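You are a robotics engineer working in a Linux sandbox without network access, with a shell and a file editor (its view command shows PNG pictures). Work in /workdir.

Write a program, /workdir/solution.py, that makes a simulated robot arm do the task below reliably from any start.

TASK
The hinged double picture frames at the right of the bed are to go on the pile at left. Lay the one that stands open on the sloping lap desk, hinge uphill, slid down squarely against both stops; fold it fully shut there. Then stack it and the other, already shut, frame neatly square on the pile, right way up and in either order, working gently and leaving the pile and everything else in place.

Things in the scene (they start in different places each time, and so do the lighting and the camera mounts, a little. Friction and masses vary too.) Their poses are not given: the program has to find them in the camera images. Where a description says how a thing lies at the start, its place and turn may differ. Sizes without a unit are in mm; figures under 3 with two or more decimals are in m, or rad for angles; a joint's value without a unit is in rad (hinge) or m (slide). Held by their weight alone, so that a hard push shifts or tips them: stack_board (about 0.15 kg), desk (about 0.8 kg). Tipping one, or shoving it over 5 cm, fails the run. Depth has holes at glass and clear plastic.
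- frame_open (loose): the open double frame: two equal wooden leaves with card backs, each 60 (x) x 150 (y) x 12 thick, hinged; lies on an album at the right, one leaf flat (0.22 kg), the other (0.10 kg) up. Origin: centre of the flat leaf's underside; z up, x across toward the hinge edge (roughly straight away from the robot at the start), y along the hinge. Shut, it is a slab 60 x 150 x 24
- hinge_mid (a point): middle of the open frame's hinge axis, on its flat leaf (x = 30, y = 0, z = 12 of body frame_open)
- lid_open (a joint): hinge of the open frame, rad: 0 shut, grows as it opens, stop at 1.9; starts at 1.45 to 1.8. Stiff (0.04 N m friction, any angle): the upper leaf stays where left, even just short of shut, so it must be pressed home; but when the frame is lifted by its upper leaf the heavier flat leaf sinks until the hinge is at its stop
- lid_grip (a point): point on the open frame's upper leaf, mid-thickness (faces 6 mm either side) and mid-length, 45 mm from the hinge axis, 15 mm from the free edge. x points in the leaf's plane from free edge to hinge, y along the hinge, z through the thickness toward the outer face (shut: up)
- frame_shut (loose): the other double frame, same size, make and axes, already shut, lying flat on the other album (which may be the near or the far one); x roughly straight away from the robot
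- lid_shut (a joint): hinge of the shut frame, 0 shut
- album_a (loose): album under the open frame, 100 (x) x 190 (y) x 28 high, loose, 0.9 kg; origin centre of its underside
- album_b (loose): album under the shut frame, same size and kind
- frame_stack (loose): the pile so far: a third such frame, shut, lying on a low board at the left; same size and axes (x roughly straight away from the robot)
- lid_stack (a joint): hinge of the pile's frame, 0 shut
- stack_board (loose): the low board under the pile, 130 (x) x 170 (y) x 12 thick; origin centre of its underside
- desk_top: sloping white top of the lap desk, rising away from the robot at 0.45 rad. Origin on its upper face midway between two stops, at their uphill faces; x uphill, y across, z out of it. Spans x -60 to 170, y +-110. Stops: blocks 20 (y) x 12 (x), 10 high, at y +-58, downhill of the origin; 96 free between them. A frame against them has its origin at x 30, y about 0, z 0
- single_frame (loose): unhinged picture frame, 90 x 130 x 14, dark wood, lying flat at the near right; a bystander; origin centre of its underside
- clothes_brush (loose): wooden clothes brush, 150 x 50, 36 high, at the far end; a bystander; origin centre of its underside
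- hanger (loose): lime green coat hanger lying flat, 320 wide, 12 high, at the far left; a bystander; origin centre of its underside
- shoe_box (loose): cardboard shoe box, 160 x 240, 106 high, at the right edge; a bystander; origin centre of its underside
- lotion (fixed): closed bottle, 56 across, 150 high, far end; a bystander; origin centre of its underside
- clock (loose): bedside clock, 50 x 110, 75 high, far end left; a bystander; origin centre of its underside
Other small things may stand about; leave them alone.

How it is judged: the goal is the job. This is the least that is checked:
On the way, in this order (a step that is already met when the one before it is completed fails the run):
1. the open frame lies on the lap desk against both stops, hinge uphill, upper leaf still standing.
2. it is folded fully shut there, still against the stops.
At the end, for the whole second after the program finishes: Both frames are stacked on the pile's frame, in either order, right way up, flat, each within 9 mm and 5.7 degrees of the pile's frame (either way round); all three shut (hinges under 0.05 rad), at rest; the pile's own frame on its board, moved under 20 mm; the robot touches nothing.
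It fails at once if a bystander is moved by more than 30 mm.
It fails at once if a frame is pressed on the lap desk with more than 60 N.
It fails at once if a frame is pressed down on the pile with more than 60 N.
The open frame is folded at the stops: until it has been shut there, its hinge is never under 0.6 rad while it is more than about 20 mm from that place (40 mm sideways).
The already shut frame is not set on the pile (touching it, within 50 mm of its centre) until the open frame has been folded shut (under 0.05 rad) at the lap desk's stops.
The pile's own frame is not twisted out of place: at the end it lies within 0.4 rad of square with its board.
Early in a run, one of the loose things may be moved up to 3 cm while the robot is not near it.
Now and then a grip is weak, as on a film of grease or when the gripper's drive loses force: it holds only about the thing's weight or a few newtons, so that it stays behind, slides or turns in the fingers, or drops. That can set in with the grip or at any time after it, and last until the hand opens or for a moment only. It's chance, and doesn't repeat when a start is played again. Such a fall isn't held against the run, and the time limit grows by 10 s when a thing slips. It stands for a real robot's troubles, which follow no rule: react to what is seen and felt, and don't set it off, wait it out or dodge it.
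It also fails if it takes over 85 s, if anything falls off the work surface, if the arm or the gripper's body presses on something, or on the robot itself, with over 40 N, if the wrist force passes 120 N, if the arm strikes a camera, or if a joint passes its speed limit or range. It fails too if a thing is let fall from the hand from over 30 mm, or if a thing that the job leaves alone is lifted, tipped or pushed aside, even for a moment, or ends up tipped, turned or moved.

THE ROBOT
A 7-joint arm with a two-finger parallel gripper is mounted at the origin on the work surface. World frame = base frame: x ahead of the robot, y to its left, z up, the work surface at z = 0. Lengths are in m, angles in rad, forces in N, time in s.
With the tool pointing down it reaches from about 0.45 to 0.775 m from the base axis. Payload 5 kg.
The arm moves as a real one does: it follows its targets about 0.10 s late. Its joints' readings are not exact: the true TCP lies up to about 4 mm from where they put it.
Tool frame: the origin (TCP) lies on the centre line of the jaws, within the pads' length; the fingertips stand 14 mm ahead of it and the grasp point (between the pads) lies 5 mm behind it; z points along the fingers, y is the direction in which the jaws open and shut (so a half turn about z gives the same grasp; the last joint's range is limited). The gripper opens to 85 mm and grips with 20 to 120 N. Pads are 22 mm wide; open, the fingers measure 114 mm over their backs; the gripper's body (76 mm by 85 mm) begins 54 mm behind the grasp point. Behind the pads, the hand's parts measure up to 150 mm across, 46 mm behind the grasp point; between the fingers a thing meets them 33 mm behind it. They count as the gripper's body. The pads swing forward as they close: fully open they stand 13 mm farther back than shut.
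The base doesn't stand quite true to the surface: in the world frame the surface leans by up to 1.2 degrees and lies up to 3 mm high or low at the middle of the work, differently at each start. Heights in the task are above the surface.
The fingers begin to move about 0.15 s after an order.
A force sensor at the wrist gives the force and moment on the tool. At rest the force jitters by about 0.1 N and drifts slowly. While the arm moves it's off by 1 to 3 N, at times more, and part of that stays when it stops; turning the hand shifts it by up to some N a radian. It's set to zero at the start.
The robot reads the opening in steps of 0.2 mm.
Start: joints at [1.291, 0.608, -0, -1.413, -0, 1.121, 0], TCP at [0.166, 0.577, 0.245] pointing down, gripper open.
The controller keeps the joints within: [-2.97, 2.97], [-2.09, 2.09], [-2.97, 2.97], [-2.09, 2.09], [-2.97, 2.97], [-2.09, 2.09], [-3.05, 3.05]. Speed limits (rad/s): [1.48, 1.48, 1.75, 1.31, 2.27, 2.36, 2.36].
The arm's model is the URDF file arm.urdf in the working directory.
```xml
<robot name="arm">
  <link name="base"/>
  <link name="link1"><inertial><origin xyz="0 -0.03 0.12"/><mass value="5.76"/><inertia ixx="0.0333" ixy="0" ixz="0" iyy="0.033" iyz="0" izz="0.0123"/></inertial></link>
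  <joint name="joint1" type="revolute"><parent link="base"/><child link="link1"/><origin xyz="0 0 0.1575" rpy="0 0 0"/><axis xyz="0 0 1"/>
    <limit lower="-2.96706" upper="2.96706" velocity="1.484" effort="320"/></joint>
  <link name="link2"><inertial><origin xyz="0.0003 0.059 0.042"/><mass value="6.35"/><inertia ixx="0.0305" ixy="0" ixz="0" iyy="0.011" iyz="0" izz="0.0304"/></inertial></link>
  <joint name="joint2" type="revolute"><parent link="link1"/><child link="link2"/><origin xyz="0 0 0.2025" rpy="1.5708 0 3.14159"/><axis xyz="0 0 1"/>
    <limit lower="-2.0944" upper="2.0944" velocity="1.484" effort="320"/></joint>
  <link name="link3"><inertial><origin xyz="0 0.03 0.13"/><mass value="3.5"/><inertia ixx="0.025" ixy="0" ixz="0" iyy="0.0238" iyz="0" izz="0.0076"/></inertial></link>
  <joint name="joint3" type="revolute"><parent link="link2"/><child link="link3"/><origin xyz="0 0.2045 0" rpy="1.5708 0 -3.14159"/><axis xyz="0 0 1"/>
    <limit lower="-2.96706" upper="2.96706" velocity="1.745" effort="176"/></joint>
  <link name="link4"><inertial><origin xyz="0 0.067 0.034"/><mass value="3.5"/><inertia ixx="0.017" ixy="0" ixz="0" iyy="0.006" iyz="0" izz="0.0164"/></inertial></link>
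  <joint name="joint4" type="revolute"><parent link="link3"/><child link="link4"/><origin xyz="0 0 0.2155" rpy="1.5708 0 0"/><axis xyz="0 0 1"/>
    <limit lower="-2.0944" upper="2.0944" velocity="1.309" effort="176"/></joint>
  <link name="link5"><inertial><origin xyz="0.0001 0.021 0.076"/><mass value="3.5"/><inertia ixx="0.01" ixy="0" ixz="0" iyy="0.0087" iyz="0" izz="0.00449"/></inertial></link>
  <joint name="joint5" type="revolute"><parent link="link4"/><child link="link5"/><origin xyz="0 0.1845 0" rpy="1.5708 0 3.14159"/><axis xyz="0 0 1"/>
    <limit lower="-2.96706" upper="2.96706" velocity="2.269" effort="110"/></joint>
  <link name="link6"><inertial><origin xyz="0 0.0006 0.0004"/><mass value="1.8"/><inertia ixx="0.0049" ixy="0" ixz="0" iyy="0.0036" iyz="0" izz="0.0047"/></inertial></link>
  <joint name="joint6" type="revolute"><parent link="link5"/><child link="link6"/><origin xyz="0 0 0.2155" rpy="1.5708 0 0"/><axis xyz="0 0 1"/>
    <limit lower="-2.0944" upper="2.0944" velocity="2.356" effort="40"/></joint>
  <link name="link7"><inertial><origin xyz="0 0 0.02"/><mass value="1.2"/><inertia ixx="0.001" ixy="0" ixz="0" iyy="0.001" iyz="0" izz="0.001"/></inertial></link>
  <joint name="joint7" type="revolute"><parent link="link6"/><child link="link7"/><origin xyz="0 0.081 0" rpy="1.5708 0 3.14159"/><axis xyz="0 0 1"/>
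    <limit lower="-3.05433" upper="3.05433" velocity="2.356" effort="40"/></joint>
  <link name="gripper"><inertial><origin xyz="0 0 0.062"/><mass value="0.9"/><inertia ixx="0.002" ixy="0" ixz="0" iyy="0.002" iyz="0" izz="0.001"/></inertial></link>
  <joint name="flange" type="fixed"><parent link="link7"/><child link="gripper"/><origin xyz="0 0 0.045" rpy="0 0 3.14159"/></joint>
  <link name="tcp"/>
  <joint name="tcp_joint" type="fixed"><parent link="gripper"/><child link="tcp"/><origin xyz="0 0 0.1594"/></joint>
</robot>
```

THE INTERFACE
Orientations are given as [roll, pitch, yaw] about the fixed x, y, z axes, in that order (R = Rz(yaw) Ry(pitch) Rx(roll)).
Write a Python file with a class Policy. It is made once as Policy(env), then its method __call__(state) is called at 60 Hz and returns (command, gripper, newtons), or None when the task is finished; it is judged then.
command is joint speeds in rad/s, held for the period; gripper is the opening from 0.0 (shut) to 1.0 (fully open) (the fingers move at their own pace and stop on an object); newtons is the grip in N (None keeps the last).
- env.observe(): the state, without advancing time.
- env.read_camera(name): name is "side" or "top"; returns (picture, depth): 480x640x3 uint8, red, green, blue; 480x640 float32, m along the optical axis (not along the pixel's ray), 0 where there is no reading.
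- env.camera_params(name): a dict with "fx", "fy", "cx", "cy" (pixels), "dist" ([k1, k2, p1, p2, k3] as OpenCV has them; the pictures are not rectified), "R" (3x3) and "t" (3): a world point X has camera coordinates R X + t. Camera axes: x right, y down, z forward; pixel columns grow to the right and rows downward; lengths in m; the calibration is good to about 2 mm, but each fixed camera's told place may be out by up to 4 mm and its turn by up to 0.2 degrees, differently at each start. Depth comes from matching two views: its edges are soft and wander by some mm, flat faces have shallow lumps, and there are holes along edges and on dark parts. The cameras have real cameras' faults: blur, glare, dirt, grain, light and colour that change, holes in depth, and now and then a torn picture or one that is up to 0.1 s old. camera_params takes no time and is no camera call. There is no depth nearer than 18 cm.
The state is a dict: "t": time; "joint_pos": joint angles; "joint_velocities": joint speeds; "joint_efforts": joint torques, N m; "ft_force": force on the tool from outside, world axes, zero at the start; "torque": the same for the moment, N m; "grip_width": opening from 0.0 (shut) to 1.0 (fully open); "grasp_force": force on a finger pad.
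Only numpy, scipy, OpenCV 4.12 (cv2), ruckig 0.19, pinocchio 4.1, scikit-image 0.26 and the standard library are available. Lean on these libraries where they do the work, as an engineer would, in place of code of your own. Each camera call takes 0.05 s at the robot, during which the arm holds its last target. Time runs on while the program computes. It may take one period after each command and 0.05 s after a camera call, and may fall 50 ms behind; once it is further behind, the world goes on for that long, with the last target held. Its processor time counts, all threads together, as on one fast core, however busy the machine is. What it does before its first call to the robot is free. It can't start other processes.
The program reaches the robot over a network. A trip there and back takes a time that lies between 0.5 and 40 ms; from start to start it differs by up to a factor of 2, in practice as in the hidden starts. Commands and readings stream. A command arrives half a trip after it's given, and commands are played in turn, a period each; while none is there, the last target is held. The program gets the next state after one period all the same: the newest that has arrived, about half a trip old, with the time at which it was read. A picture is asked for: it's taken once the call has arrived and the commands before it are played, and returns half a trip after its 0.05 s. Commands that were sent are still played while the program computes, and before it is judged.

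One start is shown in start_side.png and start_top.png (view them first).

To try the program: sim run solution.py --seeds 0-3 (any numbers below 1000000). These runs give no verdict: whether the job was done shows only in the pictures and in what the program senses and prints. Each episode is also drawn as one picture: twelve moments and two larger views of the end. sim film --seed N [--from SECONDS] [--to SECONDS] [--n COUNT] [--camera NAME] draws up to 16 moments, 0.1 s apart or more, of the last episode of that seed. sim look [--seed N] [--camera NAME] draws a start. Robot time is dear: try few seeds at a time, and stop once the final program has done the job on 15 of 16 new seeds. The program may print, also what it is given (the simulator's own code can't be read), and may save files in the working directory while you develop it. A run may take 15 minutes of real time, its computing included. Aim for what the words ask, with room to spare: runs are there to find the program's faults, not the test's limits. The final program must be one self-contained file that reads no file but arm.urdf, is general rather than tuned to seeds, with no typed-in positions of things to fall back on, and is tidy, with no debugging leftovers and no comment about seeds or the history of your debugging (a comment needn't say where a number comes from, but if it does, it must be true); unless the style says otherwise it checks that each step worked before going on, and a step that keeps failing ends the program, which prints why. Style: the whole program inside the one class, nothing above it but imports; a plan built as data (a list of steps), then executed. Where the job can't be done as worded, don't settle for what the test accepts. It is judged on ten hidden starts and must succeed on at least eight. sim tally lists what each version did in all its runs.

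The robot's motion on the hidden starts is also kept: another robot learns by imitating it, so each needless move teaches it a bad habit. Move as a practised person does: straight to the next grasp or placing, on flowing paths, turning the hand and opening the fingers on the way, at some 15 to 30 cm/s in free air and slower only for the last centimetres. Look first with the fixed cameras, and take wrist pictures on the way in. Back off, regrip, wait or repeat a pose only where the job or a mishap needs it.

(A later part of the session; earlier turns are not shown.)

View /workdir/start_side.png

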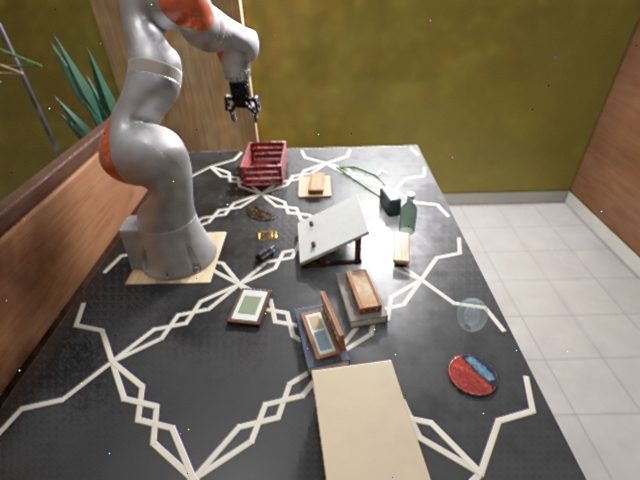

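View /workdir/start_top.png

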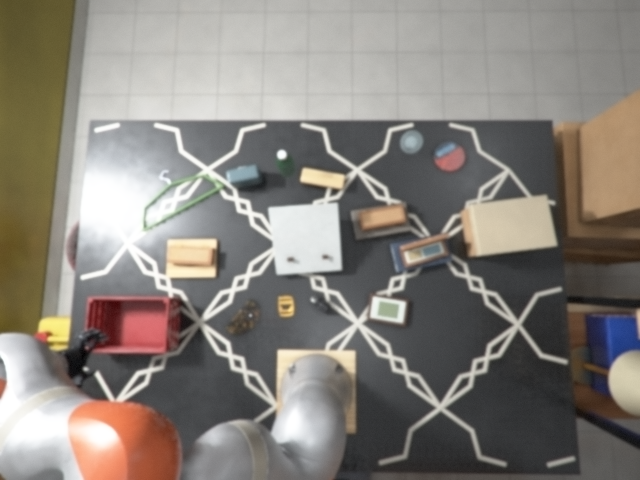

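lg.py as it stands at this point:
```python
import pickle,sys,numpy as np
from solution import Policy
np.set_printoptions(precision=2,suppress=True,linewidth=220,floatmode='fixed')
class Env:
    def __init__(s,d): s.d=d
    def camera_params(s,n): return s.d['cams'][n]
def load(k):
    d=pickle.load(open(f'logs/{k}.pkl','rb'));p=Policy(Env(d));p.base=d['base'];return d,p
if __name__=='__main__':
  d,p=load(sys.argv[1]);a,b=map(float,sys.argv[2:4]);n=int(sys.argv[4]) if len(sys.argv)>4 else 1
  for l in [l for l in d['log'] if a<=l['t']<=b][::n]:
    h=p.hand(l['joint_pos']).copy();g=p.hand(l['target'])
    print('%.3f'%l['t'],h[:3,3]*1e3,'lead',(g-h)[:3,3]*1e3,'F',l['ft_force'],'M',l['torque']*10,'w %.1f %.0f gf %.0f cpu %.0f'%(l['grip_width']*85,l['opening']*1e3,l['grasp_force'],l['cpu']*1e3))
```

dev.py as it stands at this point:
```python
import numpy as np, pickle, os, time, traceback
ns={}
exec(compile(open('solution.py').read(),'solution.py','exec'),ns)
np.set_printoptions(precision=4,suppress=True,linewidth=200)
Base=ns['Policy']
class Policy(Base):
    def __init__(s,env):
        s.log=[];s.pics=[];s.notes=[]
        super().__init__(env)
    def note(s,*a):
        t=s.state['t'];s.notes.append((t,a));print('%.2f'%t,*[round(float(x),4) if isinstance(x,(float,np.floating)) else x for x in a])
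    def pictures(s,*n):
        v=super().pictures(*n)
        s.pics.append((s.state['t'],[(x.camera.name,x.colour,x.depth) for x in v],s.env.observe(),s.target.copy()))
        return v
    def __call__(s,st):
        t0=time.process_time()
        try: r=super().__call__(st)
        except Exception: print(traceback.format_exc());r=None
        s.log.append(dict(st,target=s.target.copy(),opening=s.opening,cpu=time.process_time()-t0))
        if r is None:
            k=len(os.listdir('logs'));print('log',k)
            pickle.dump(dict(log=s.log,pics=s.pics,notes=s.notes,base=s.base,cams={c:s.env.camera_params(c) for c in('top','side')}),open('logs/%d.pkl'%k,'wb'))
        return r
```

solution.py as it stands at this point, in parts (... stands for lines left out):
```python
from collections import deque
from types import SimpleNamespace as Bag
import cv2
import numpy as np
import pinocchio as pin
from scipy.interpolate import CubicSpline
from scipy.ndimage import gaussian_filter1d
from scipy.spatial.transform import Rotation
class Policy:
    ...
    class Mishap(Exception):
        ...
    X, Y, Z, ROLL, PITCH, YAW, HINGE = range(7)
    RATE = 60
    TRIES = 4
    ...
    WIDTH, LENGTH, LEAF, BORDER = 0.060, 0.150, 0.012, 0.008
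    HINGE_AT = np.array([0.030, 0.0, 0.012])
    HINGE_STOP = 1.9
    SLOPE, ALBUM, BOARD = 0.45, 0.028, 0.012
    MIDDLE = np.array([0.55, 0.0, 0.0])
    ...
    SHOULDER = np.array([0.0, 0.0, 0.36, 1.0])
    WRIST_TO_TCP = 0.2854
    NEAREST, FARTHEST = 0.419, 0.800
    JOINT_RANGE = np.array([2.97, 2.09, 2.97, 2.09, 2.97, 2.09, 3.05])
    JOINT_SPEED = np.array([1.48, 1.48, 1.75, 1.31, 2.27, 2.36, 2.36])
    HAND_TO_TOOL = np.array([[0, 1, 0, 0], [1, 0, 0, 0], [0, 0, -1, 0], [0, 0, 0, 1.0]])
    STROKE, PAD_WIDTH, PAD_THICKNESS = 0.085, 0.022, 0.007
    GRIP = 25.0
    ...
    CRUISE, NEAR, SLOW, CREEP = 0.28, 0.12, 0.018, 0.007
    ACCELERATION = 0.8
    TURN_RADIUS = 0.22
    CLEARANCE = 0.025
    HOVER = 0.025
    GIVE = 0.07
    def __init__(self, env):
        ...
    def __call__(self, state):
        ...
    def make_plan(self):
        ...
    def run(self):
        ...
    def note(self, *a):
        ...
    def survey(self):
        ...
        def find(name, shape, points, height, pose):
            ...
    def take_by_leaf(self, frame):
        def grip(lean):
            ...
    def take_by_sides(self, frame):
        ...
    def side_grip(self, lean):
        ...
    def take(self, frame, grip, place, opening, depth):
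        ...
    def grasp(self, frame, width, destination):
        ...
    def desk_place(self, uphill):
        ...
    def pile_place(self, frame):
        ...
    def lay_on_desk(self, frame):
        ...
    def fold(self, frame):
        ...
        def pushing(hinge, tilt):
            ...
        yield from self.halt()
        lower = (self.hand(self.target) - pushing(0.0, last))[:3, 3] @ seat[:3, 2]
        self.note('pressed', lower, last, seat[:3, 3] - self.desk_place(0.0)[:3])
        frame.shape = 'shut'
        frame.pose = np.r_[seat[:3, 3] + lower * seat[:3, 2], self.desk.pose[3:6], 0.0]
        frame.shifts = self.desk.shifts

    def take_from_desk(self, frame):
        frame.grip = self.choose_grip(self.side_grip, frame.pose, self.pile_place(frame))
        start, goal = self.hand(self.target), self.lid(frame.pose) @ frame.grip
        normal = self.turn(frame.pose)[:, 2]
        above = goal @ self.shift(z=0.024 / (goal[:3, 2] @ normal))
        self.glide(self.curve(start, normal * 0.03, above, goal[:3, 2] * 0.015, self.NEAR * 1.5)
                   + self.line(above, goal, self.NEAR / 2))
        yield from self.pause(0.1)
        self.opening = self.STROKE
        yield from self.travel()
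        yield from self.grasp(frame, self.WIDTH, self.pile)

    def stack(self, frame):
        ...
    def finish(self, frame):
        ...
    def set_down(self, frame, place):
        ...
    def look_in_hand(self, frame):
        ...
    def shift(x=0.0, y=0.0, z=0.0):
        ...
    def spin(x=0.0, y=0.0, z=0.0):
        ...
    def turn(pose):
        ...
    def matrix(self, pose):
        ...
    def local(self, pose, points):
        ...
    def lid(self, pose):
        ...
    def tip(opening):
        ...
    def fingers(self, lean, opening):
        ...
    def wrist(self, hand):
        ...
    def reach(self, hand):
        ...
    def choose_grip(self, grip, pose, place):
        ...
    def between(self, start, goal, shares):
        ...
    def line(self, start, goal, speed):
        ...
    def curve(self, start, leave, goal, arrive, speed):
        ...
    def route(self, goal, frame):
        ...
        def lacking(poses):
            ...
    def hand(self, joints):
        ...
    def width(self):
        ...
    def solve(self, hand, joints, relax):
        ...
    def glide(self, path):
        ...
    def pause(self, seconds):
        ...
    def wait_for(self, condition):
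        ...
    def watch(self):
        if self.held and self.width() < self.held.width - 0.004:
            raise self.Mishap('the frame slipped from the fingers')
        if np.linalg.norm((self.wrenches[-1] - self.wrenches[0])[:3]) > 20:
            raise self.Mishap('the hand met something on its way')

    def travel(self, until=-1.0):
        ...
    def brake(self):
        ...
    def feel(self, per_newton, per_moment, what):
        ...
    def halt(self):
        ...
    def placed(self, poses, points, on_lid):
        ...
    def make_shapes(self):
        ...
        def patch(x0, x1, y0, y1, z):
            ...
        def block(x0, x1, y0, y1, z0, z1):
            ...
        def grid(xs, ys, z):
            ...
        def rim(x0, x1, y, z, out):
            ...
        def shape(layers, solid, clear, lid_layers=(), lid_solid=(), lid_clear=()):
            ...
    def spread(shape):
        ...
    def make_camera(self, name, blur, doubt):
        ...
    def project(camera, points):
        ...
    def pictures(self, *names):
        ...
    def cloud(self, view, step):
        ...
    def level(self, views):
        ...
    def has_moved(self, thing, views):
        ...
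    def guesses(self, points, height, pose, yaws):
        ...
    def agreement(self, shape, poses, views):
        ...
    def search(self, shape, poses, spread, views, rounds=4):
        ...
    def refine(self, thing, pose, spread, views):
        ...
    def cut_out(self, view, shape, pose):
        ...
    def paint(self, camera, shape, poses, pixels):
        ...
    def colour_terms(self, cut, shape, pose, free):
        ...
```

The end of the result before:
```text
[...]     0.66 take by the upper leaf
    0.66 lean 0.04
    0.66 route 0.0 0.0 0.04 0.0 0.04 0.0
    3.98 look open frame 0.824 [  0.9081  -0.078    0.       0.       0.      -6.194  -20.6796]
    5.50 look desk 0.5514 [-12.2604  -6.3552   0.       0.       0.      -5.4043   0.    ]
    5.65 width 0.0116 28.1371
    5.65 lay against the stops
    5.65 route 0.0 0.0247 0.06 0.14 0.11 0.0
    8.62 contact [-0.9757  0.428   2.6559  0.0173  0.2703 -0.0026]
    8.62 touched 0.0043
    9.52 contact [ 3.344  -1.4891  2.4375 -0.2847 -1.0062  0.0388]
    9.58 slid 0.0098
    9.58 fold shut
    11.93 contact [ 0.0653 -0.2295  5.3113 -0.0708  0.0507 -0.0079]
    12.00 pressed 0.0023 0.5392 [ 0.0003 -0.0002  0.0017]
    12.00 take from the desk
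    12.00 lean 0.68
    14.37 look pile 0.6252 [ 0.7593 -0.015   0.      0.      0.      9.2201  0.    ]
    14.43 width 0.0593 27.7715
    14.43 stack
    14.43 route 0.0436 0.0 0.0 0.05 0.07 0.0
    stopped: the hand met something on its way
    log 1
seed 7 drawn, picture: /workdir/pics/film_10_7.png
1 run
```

```bash
cd /workdir; python3 lg.py 1 8.5 9.9 2;python3 lg.py 1 9.9 11.8 6;python3 lg.py 1 11.8 12.2 2;python3 lg.py 1 12.2 13.8 8; python3 lg.py 1 13.8 16 2; sim film --seed 7 --from 8.5 --to 15.7 --n 16
```

```text
8.500 [466.53  29.26 141.65] lead [ 1.08 -0.10 -1.95] F [-0.10  0.16 -3.44] M [0.93 3.01 0.03] w 11.6 0 gf 27 cpu 0
8.533 [466.78  29.23 141.11] lead [ 1.08 -0.10 -1.95] F [-0.36  0.19 -3.36] M [0.94 2.95 0.00] w 11.6 0 gf 27 cpu 0
8.567 [467.03  29.20 140.57] lead [ 1.09 -0.10 -1.95] F [-0.08  0.27 -3.26] M [0.93 2.93 0.06] w 11.6 0 gf 27 cpu 0
8.600 [467.30  29.18 140.02] lead [ 1.09 -0.10 -1.95] F [-0.12  0.21 -2.99] M [0.98 2.93 0.12] w 11.6 0 gf 27 cpu 0
8.633 [467.56  29.15 139.50] lead [ 0.80 -0.07 -1.45] F [-0.18  0.01 -1.45] M [0.95 4.33 0.07] w 11.6 0 gf 27 cpu 0
8.667 [467.81  29.11 138.97] lead [ 0.48 -0.03 -1.01] F [-0.22  0.07 -1.82] M [0.94 4.27 0.14] w 11.6 0 gf 27 cpu 0
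8.700 [468.04  29.10 138.56] lead [ 0.13 -0.01 -0.81] F [-0.24 -0.11 -2.25] M [0.91 4.29 0.02] w 11.6 0 gf 27 cpu 0
8.733 [468.10  29.07 138.22] lead [-0.13  0.04 -0.83] F [-0.46 -0.15 -1.88] M [0.90 4.22 0.02] w 11.6 0 gf 27 cpu 0
8.767 [468.12  29.07 138.01] lead [-0.39  0.07 -1.09] F [-0.45 -0.28 -1.65] M [0.84 4.17 0.03] w 11.6 0 gf 27 cpu 0
8.800 [468.06  29.11 137.80] lead [-0.62  0.06 -1.38] F [-0.50 -0.09 -1.49] M [0.83 4.16 0.12] w 11.6 0 gf 27 cpu 0
8.833 [467.95  29.10 137.51] lead [-0.84  0.10 -1.56] F [-0.39  0.19 -1.52] M [0.96 4.08 0.10] w 11.6 0 gf 27 cpu 0
8.867 [467.78  29.11 137.15] lead [-1.09  0.14 -1.57] F [-0.22  0.12 -1.75] M [0.87 4.10 0.06] w 11.6 0 gf 27 cpu 0
8.900 [467.50  29.14 136.70] lead [-1.32  0.16 -1.43] F [-0.44  0.01 -1.68] M [1.09 4.15 0.11] w 11.6 0 gf 27 cpu 0
8.933 [467.17  29.18 136.26] lead [-1.54  0.18 -1.24] F [-0.50 -0.01 -1.74] M [1.23 4.21 0.15] w 11.6 0 gf 27 cpu 0
8.967 [466.80  29.22 135.85] lead [-1.74  0.19 -1.05] F [-0.26  0.34 -1.87] M [1.55 4.23 0.29] w 11.6 0 gf 27 cpu 0
9.000 [466.37  29.28 135.49] lead [-1.87  0.19 -0.92] F [-0.14  0.47 -2.13] M [1.71 4.06 0.23] w 11.6 0 gf 27 cpu 0
9.033 [465.87  29.36 135.19] lead [-1.92  0.17 -0.87] F [-0.27  0.30 -2.58] M [1.63 3.44 0.24] w 11.6 0 gf 27 cpu 0
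9.067 [465.33  29.40 134.92] lead [-1.90  0.19 -0.85] F [-0.15  0.32 -3.24] M [1.01 3.07 0.12] w 11.6 0 gf 27 cpu 0
9.100 [464.82  29.42 134.70] lead [-1.86  0.21 -0.87] F [ 0.10  0.06 -3.73] M [1.13 2.98 0.02] w 11.6 0 gf 27 cpu 0
9.133 [464.25  29.47 134.43] lead [-1.70  0.20 -0.81] F [ 0.19 -0.01 -3.37] M [1.12 2.87 0.13] w 11.6 0 gf 27 cpu 0
9.167 [463.72  29.56 134.17] lead [-1.53  0.15 -0.74] F [ 0.45  0.12 -3.61] M [1.21 2.97 0.12] w 11.6 0 gf 27 cpu 0
9.200 [463.27  29.57 133.96] lead [-1.39  0.17 -0.69] F [ 0.09  0.17 -3.48] M [1.23 3.03 0.21] w 11.6 0 gf 27 cpu 0
9.233 [462.83  29.62 133.74] lead [-1.26  0.15 -0.63] F [-0.11  0.35 -3.57] M [1.22 2.89 0.09] w 11.6 0 gf 27 cpu 0
9.267 [462.42  29.67 133.52] lead [-1.16  0.13 -0.56] F [-0.03  0.08 -3.78] M [1.20 2.88 0.09] w 11.6 0 gf 27 cpu 0
9.300 [462.07  29.71 133.35] lead [-1.13  0.13 -0.54] F [-0.20  0.07 -3.19] M [1.13 2.82 0.11] w 11.6 0 gf 27 cpu 0
9.333 [461.74  29.76 133.18] lead [-1.11  0.11 -0.52] F [-0.05 -0.03 -3.25] M [1.13 2.79 0.06] w 11.6 0 gf 27 cpu 0
9.367 [461.43  29.78 133.03] lead [-1.12  0.12 -0.52] F [-0.08 -0.03 -3.16] M [1.21 2.76 0.10] w 11.6 0 gf 27 cpu 0
9.400 [461.12  29.81 132.88] lead [-1.13  0.13 -0.52] F [-0.26  0.10 -3.29] M [1.15 2.79 0.13] w 11.6 0 gf 27 cpu 0
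9.433 [460.78  29.83 132.72] lead [-1.10  0.13 -0.51] F [-0.44  0.09 -3.38] M [1.25 2.71 0.00] w 11.6 0 gf 27 cpu 0
9.467 [460.48  29.88 132.57] lead [-1.11  0.12 -0.51] F [-0.28 -0.11 -3.43] M [1.13 2.68 0.12] w 11.6 0 gf 27 cpu 0
9.500 [460.17  29.92 132.41] lead [-1.12  0.11 -0.50] F [ 1.91 -0.56 -0.85] M [-0.05 -3.35  0.48] w 11.6 0 gf 28 cpu 0
9.533 [460.08  29.93 132.35] lead [ 1.17 -0.06  0.55] F [ 3.16 -0.72  0.53] M [-0.98 -5.30  0.42] w 11.6 0 gf 28 cpu 0
9.567 [459.93  29.97 132.29] lead [ 0.22 -0.02  0.11] F [ 2.40 -0.15 -0.04] M [-0.02 -3.84  0.42] w 11.6 0 gf 28 cpu 0
9.600 [460.15  29.89 132.38] lead [0.00 0.06 0.02] F [-1.23  0.39 -3.01] M [1.28 4.40 0.29] w 11.6 46 gf 27 cpu 0
9.633 [460.29  29.87 132.46] lead [-0.14  0.09 -0.06] F [-0.36  0.17 -2.27] M [1.34 3.51 0.40] w 11.6 46 gf 27 cpu 0
9.667 [460.22  29.92 132.43] lead [-0.07  0.03 -0.03] F [-0.35  0.28 -2.53] M [1.42 3.04 0.13] w 11.6 46 gf 27 cpu 0
9.700 [460.14  29.92 132.40] lead [0.01 0.03 0.00] F [-0.26  0.20 -2.67] M [1.50 2.95 0.20] w 11.6 46 gf 27 cpu 0
9.733 [460.09  29.95 132.36] lead [0.06 0.00 0.04] F [-0.29  0.14 -2.80] M [1.42 3.01 0.18] w 11.6 46 gf 27 cpu 0
9.767 [460.09  29.96 132.35] lead [ 0.07 -0.00  0.05] F [-0.39  0.06  0.06] M [0.48 2.04 0.12] w 13.1 46 gf 0 cpu 0
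9.800 [460.15  29.96 132.39] lead [-0.01 -0.01  0.02] F [-0.09  0.03  0.17] M [0.53 1.84 0.02] w 17.5 46 gf 0 cpu 7
9.833 [460.16  29.95 132.40] lead [-0.13  0.01  0.04] F [-0.17  0.09  0.17] M [0.46 1.93 0.06] w 22.3 46 gf 0 cpu 0
9.867 [460.19  29.95 132.42] lead [-0.50  0.03  0.13] F [-0.08  0.11  0.19] M [0.58 1.84 0.11] w 27.4 46 gf 0 cpu 0
9.900 [460.14  29.96 132.42] lead [-1.15  0.06  0.36] F [0.01 0.01 0.07] M [0.53 1.91 0.03] w 32.2 46 gf 0 cpu 0
9.900 [460.14  29.96 132.42] lead [-1.15  0.06  0.36] F [0.01 0.01 0.07] M [0.53 1.91 0.03] w 32.2 46 gf 0 cpu 0
10.000 [459.22  30.04 132.71] lead [-3.93  0.20  1.27] F [ 0.38  0.45 -0.21] M [0.56 1.79 0.07] w 45.6 46 gf 0 cpu 0
10.100 [456.12  30.23 133.68] lead [-4.95  0.27  1.64] F [-0.08  0.13 -0.29] M [0.53 1.66 0.08] w 45.9 46 gf 0 cpu 0
10.200 [452.18  30.43 134.99] lead [-5.10  0.33  1.67] F [-0.35 -0.00 -0.54] M [ 0.34  1.58 -0.01] w 45.9 46 gf 0 cpu 0
10.300 [448.10  30.67 136.32] lead [-5.17  0.34  1.70] F [-0.10  0.65 -0.13] M [0.27 1.43 0.14] w 45.9 46 gf 0 cpu 0
10.400 [443.99  30.93 137.66] lead [-5.50  0.44  1.53] F [-0.61 -1.02  0.78] M [ 0.21  1.08 -0.01] w 45.9 46 gf 0 cpu 0
10.500 [439.73  31.29 138.92] lead [-6.67  0.65  0.86] F [ 1.63 -0.22 -0.21] M [ 0.88 -1.55  0.26] w 46.1 46 gf 1 cpu 0
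10.600 [434.54  31.77 139.64] lead [-7.04  0.73 -0.12] F [ 1.22 -0.31 -0.13] M [ 0.17 -1.71  0.03] w 46.1 46 gf 0 cpu 0
10.700 [429.05  32.35 139.61] lead [-6.94  0.72 -1.22] F [-0.01  0.61  0.20] M [-0.15 -1.74 -0.08] w 46.1 46 gf 0 cpu 0
10.800 [423.64  32.91 138.69] lead [-6.60  0.68 -2.30] F [ 0.25 -0.06 -0.08] M [-0.15 -1.66 -0.10] w 46.1 46 gf 0 cpu 0
10.900 [418.47  33.48 136.90] lead [-6.06  0.59 -3.32] F [0.48 0.11 0.21] M [-0.13 -1.55 -0.09] w 46.1 46 gf 0 cpu 0
11.000 [413.73  33.96 134.31] lead [-5.37  0.52 -4.29] F [1.42 0.54 0.17] M [-0.15 -1.43 -0.00] w 46.1 46 gf 0 cpu 0
11.100 [409.52  34.38 130.94] lead [-4.49  0.45 -5.11] F [ 0.46  0.39 -0.42] M [-0.29 -1.24 -0.01] w 46.1 46 gf 0 cpu 0
11.200 [406.01  34.75 126.88] lead [-3.53  0.34 -5.77] F [-0.40  0.12  0.97] M [-0.26 -1.11 -0.03] w 46.1 46 gf 0 cpu 0
11.300 [403.25  35.03 122.32] lead [-2.57  0.25 -5.83] F [-0.17 -0.36  0.29] M [-0.45 -1.37 -0.01] w 46.1 46 gf 0 cpu 0
11.400 [401.14  35.22 117.63] lead [-1.50  0.16 -5.06] F [-0.55  0.15 -0.19] M [-0.43 -1.03  0.03] w 46.1 46 gf 0 cpu 0
11.500 [399.94  35.34 113.63] lead [-0.99  0.11 -3.15] F [ 0.44  0.05 -0.02] M [-0.40 -1.29 -0.02] w 46.1 46 gf 0 cpu 0
11.600 [399.25  35.42 111.05] lead [-1.23  0.13 -2.22] F [ 0.52 -0.34  0.45] M [-0.29 -1.39  0.04] w 46.1 46 gf 0 cpu 0
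11.700 [398.32  35.53 109.27] lead [-0.86  0.07 -1.77] F [-0.01  0.07  0.50] M [-0.31 -1.18 -0.03] w 46.1 46 gf 0 cpu 0
11.800 [397.61  35.57 107.84] lead [-0.12  0.03 -1.06] F [-0.08 -0.33  0.10] M [-0.32 -1.05  0.01] w 46.1 46 gf 0 cpu 0
11.800 [397.61  35.57 107.84] lead [-0.12  0.03 -1.06] F [-0.08 -0.33  0.10] M [-0.32 -1.05  0.01] w 46.1 46 gf 0 cpu 0
11.833 [397.57  35.60 107.52] lead [-0.02 -0.00 -0.95] F [ 0.06 -0.18 -0.01] M [-0.39 -1.00 -0.02] w 46.1 46 gf 0 cpu 0
11.867 [397.51  35.58 107.24] lead [ 0.12  0.01 -0.88] F [-0.21 -0.00  0.21] M [-0.38 -1.15 -0.09] w 46.1 46 gf 0 cpu 0
11.900 [397.53  35.58 106.99] lead [ 0.20 -0.00 -0.84] F [-0.14  0.20  1.63] M [-0.62 -1.35 -0.09] w 46.1 46 gf 1 cpu 0
11.933 [397.59  35.62 106.79] lead [-0.19  0.05  0.75] F [-0.28 -0.29  5.26] M [-1.07 -0.59 -0.06] w 46.1 46 gf 2 cpu 1
11.967 [397.67  35.57 106.60] lead [-0.17  0.07  0.57] F [-1.28 -0.42  9.10] M [-1.12  1.10 -0.09] w 46.1 46 gf 4 cpu 0
12.000 [397.67  35.59 106.61] lead [-0.09  0.03  0.20] F [-1.43 -0.41  7.55] M [-1.08  1.30 -0.04] w 46.1 46 gf 4 cpu 14
12.033 [397.58  35.63 106.89] lead [-0.05 -0.01  0.03] F [-1.14 -0.02  3.12] M [-0.59  0.76 -0.09] w 46.1 46 gf 1 cpu 0
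12.067 [397.59  35.60 106.98] lead [-0.24  0.06  0.34] F [-0.74 -0.13  1.90] M [-0.36  0.46 -0.05] w 46.1 46 gf 1 cpu 0
12.100 [397.58  35.63 106.95] lead [-0.60  0.12  1.21] F [-0.56 -0.03  1.90] M [-0.32  0.11  0.04] w 46.1 85 gf 1 cpu 0
12.133 [397.56  35.63 107.04] lead [-1.14  0.32  2.52] F [-0.08  0.06  0.98] M [-0.18 -0.57 -0.01] w 46.1 85 gf 1 cpu 0
12.167 [397.40  35.60 107.29] lead [-1.62  0.71  4.05] F [ 0.39 -0.18 -0.91] M [-0.41 -1.00  0.04] w 46.1 85 gf 0 cpu 0
12.200 [397.07  35.67 107.89] lead [-1.87  1.18  5.37] F [ 0.60 -0.44 -0.82] M [-0.50 -1.11  0.03] w 46.1 85 gf 0 cpu 0
12.200 [397.07  35.67 107.89] lead [-1.87  1.18  5.37] F [ 0.60 -0.44 -0.82] M [-0.50 -1.11  0.03] w 46.1 85 gf 0 cpu 0
12.333 [395.22  36.91 113.71] lead [-0.25  3.41  5.46] F [ 0.03 -0.98  0.26] M [-0.51 -0.64 -0.02] w 54.3 85 gf 0 cpu 0
12.467 [395.11  40.35 119.01] lead [1.94 3.77 2.60] F [-0.73 -0.46  0.46] M [ 0.70 -0.49  0.10] w 73.1 85 gf 0 cpu 0
12.600 [397.12  44.23 121.38] lead [2.85 3.51 0.94] F [ 0.30 -0.55 -0.93] M [ 1.88 -0.25  0.13] w 84.9 85 gf 0 cpu 0
12.733 [399.98  47.81 122.02] lead [ 3.39  3.34 -0.00] F [-0.10 -0.04  0.14] M [2.99 0.14 0.12] w 84.9 85 gf 0 cpu 0
12.867 [403.37  51.19 121.65] lead [ 3.76  3.13 -0.72] F [-0.69  1.04  0.15] M [4.09 0.66 0.09] w 84.9 85 gf 0 cpu 0
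13.000 [407.21  54.35 120.54] lead [ 4.01  2.79 -1.44] F [0.19 0.54 0.16] M [4.98 1.24 0.10] w 84.9 85 gf 0 cpu 0
13.133 [411.33  57.14 118.63] lead [ 4.38  2.19 -2.34] F [-0.86  0.08  0.53] M [5.82 1.92 0.08] w 84.9 85 gf 0 cpu 0
13.267 [415.86  59.25 115.74] lead [ 4.26  0.44 -3.42] F [-0.02  0.53 -0.91] M [6.63 2.76 0.02] w 84.9 85 gf 0 cpu 0
13.400 [420.03  59.47 111.74] lead [ 2.83 -3.48 -4.52] F [-1.27  0.49 -1.06] M [7.40 3.24 0.15] w 84.9 85 gf 0 cpu 0
13.533 [422.93  55.73 106.73] lead [ 2.11 -5.02 -5.11] F [-0.30 -0.08 -0.75] M [7.23 3.26 0.13] w 84.9 85 gf 0 cpu 0
13.667 [425.19  50.44 101.27] lead [ 2.02 -5.01 -5.24] F [-0.31 -0.54 -0.57] M [7.07 3.25 0.09] w 84.9 85 gf 0 cpu 0
13.800 [427.39  45.13  95.71] lead [ 1.96 -4.91 -5.21] F [0.25 0.03 0.18] M [7.06 3.12 0.14] w 84.9 85 gf 0 cpu 0
13.800 [427.39  45.13  95.71] lead [ 1.96 -4.91 -5.21] F [0.25 0.03 0.18] M [7.06 3.12 0.14] w 84.9 85 gf 0 cpu 0
13.833 [427.90  43.81  94.29] lead [ 1.90 -4.66 -4.93] F [-0.14 -0.11  0.03] M [7.05 3.19 0.14] w 84.9 85 gf 0 cpu 0
13.867 [428.47  42.49  92.92] lead [ 1.64 -4.10 -4.36] F [-0.32  0.13 -0.96] M [7.08 3.16 0.02] w 84.9 85 gf 0 cpu 0
13.900 [428.97  41.23  91.59] lead [ 1.30 -3.25 -3.46] F [-0.33 -0.16 -0.96] M [7.15 3.17 0.20] w 84.9 85 gf 0 cpu 0
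13.933 [429.42  40.09  90.40] lead [ 0.91 -2.26 -2.43] F [-0.02 -0.07 -1.15] M [7.22 3.19 0.10] w 84.9 85 gf 0 cpu 0
13.967 [429.75  39.17  89.43] lead [ 0.59 -1.37 -1.50] F [ 0.33 -0.34 -1.16] M [7.10 3.16 0.09] w 84.9 85 gf 0 cpu 0
14.000 [430.01  38.53  88.78] lead [ 0.33 -0.74 -0.86] F [-0.08 -0.42 -1.01] M [7.10 3.17 0.06] w 84.9 0 gf 0 cpu 0
14.033 [430.16  38.15  88.38] lead [ 0.18 -0.36 -0.45] F [-0.08 -0.44 -0.63] M [7.08 3.15 0.06] w 84.9 0 gf 0 cpu 0
14.067 [430.23  37.93  88.15] lead [ 0.11 -0.13 -0.22] F [-0.09 -0.14 -0.40] M [7.13 3.24 0.11] w 84.9 0 gf 0 cpu 0
14.100 [430.28  37.84  88.03] lead [ 0.06 -0.04 -0.11] F [ 0.02  0.01 -0.35] M [7.16 3.13 0.06] w 84.9 0 gf 0 cpu 30
14.267 [430.36  37.83  87.93] lead [-0.02 -0.03 -0.01] F [-0.13  0.16 -0.27] M [7.17 3.23 0.24] w 72.8 0 gf 0 cpu 3
14.300 [430.36  37.80  87.94] lead [-0.01 -0.01 -0.01] F [-0.04  0.08 -0.21] M [7.19 3.21 0.02] w 68.3 0 gf 0 cpu 3
14.333 [430.46  37.82  88.02] lead [-0.12 -0.02 -0.10] F [14.45  5.18 34.26] M [-32.11 -44.26  21.54] w 63.7 0 gf 13 cpu 4
14.367 [430.99  37.72  88.55] lead [-0.65  0.07 -0.62] F [-7.13  6.11 25.45] M [-18.11   2.90 -12.05] w 59.3 0 gf 28 cpu 4
14.400 [430.83  37.66  88.55] lead [-0.49  0.13 -0.62] F [ 4.15  3.69 22.10] M [-17.68 -18.62   7.30] w 59.3 0 gf 28 cpu 0
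14.433 [430.87  37.68  88.56] lead [-0.52  0.11 -0.63] F [ 3.49  3.04 21.45] M [-17.12 -18.40   7.25] w 59.3 0 gf 28 cpu 14
picture: /workdir/pics/part_0_7.png
```

View /workdir/pics/part_0_7.png

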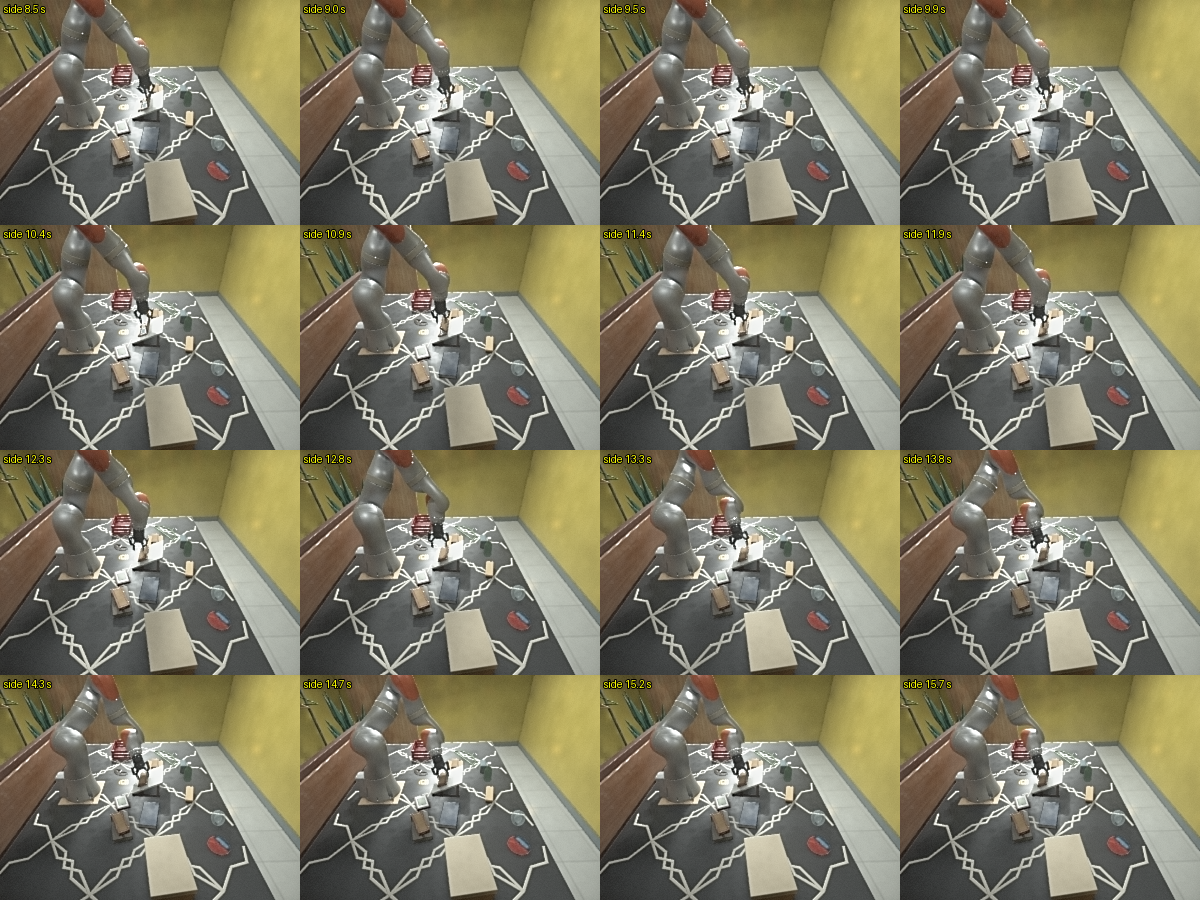

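```bash
cd /workdir; python3 - <<'E'
s=open('solution.py').read()
def rep(a,b):
    global s
    assert a in s,a
    s=s.replace(a,b)
rep("np.linalg.norm((self.wrenches[-1] - self.wrenches[0])[:3]) > 20","np.linalg.norm(self.wrenches[-1][:3]) > max(np.linalg.norm(self.wrenches[-8][:3]) + 10, 18)")
rep("""    def take_from_desk(self, frame):
""","""    def take_from_desk(self, frame):
        \"\"\"The hand is set a little uphill, so that closing it draws the frame off the stops, not into them.\"\"\"
        frame.pose[:3] += self.turn(frame.pose)[:, 0] * 0.003
""")
open('solution.py','w').write(s)
E
sim run dev.py --seeds 7-7;sim run dev.py --seeds 2-2
```

```text
seed 7: ran (30.47 s, 0.15 s of it while the program computed)
  peaks (forces smoothed over 0.04 s; joint_speed as a share of its limit): {'wrist_N': 9.16, 'joint_speed': 0.7}
  printed:
    0.31 desk [ 0.4249  0.0397  0.054   0.     -0.45   -0.0998  0.    ] 0.9708 {'top': array([-0.0012, -0.0005]), 'side': array([0.0016, 0.0051])}
    0.44 pile [ 0.5229  0.3342  0.012   0.      0.     -0.0863  0.    ] 0.8685 {'top': array([ 0.0012, -0.0001]), 'side': array([-0.0018,  0.002 ])}
    0.57 open frame [ 0.4654 -0.2585  0.028   0.      0.     -0.2453  1.7383] 0.7452 {'top': array([ 0.0003, -0.0005]), 'side': array([-0.    ,  0.0022])}
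    0.71 shut frame [ 0.3063 -0.3375  0.028   0.      0.      0.4218  0.    ] 0.8656 {'top': array([ 0.0002, -0.0003]), 'side': array([-0.0008,  0.0031])}
    0.71 take by the upper leaf
    0.71 lean 0.02
    0.71 route 0.0 0.0 0.04 0.0 0.04 0.0
    4.03 look open frame 0.8223 [  0.2644   0.4016   0.       0.       0.     -15.9525  -5.006 ]
    5.57 look desk 0.5449 [-13.5747  -6.6459   0.       0.       0.      -2.008    0.    ]
    5.72 width 0.0116 27.7672
    5.72 lay against the stops
    5.72 route 0.0 0.0237 0.06 0.13 0.13 0.0
    8.67 contact [-0.6187  0.3185  2.7173  0.0513  0.2341  0.0103]
    8.67 touched 0.0046
    9.52 contact [ 3.2214 -1.5516  2.5405 -0.2946 -0.9629 -0.0408]
    9.58 slid 0.0093
    9.58 fold shut
    11.88 contact [-0.2904 -0.1784  6.2564 -0.1012  0.0055 -0.0045]
    11.95 pressed 0.0025 0.5392 [ 0.0005 -0.0002  0.0021]
    11.95 take from the desk
    11.95 lean 0.68
    14.32 look pile 0.564 [ 0.3256 -0.1417  0.      0.      0.      3.4107  0.    ]
    14.38 width 0.0591 29.5127
    14.38 stack
    14.38 route 0.0403 0.0 0.0 0.04 0.07 0.0
    17.73 contact [-0.3393  1.0373  3.2733 -0.4559 -0.0989  0.0321]
    17.79 touched [-0.0001  0.      0.0029]
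    18.06 take by the sides
    18.06 lean 0.0
    18.06 route 0.0413 0.0 0.1 0.14 0.08 0.0
    21.34 look shut frame 0.7806 [-0.2546  0.1187  0.      0.      0.      1.2216  0.    ]
    22.69 look pile 0.3623 [ 0.9826 -6.7468  0.      0.      0.     21.9169  0.    ]
    22.76 width 0.0593 26.361
    22.76 stack
    22.76 route 0.0 0.0 0.06 0.09 0.12 0.0
    27.40 contact [-0.5612  0.063   3.638  -0.1679  0.0345 -0.0114]
    27.47 touched [-0.0001 -0.      0.0007]
    27.73 check the pile under
    29.07 look shut frame 0.3156 [-5.4226  3.5251  0.      0.      0.     20.3425  0.    ]
    log 2
seed 7 drawn, picture: /workdir/pics/film_11_7.png
1 run
seed 2: ran (29.54 s, 0.07 s of it while the program computed)
  peaks (forces smoothed over 0.04 s; joint_speed as a share of its limit): {'wrist_N': 15.33, 'joint_speed': 0.41}
  printed:
    0.26 desk [ 0.5343  0.1018  0.0548  0.     -0.45    0.0017  0.    ] 0.9458 {'top': array([-0.0003,  0.    ]), 'side': array([ 0.0005, -0.0001])}
    0.39 pile [0.4292 0.3094 0.012  0.     0.     0.2779 0.    ] 0.9119 {'top': array([-0.0002,  0.001 ]), 'side': array([-0.0002, -0.0022])}
    0.53 open frame [ 0.3418 -0.3069  0.028   0.      0.     -0.5683  1.6769] 0.8048 {'top': array([-0.0003, -0.0001]), 'side': array([ 0.001 , -0.0001])}
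    0.66 shut frame [ 0.5599 -0.1877  0.028   0.      0.      0.2726  0.    ] 0.7617 {'top': array([ 0.    , -0.0002]), 'side': array([0.    , 0.0009])}
    0.66 take by the upper leaf
    0.66 lean 0.0
    0.66 route 0.0 0.0 0.16 0.0 0.04 0.0
    4.29 look open frame 0.7847 [  0.609   -0.6243   0.       0.       0.       8.4794 -12.6978]
    5.83 look desk 0.8686 [14.7601 10.2933  0.      0.      0.     -1.2581  0.    ]
    6.03 width 0.0118 24.2628
    6.03 lay against the stops
    6.03 route 0.0 0.0355 0.0 0.15 0.04 0.0
    9.47 contact [-1.0623 -0.147   2.634   0.0037  0.1956  0.    ]
    9.47 touched 0.0068
    10.95 contact [ 2.2059  0.8611  1.6041  0.0984 -0.5694  0.1223]
    11.02 slid 0.016
    11.02 fold shut
    13.30 contact [-3.4458  1.0907  4.5891  0.0035  0.3271  0.0064]
    13.37 pressed 0.0002 0.2592 [-0.0052 -0.      0.0012]
    13.37 take from the desk
    13.37 lean 0.0
    14.97 look pile 0.2634 [11.3523  1.972   0.      0.      0.     11.0794  0.    ]
    15.03 width 0.0593 26.6184
    15.03 stack
    15.03 route 0.0531 0.0 0.0 0.05 0.04 0.0
    18.53 contact [-0.148   0.5077  2.3063 -0.0556  0.0974 -0.0062]
    18.60 touched [-0.0001 -0.0001 -0.    ]
    18.87 take by the sides
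    18.87 lean 0.0
    18.87 route 0.0397 0.0 0.0 0.04 0.05 0.0
    21.10 look shut frame 0.8284 [-0.1727 -0.3139  0.      0.      0.      4.4403  0.    ]
    22.43 look pile 0.3567 [ -9.269   -4.451    0.       0.       0.     -16.6806   0.    ]
    22.51 width 0.0593 26.7608
    22.51 stack
    22.51 route 0.0 0.0 0.0 0.1 0.06 0.0
    26.49 contact [-0.3669 -0.2577  2.8424 -0.0167 -0.0552 -0.0061]
    26.56 touched [-0.0001 -0.0001 -0.0002]
    26.82 check the pile under
    28.16 look shut frame 0.336 [ 3.3397 -0.0337  0.      0.      0.     -9.7493  0.    ]
    log 3
seed 2 drawn, picture: /workdir/pics/film_12_2.png
1 run
```

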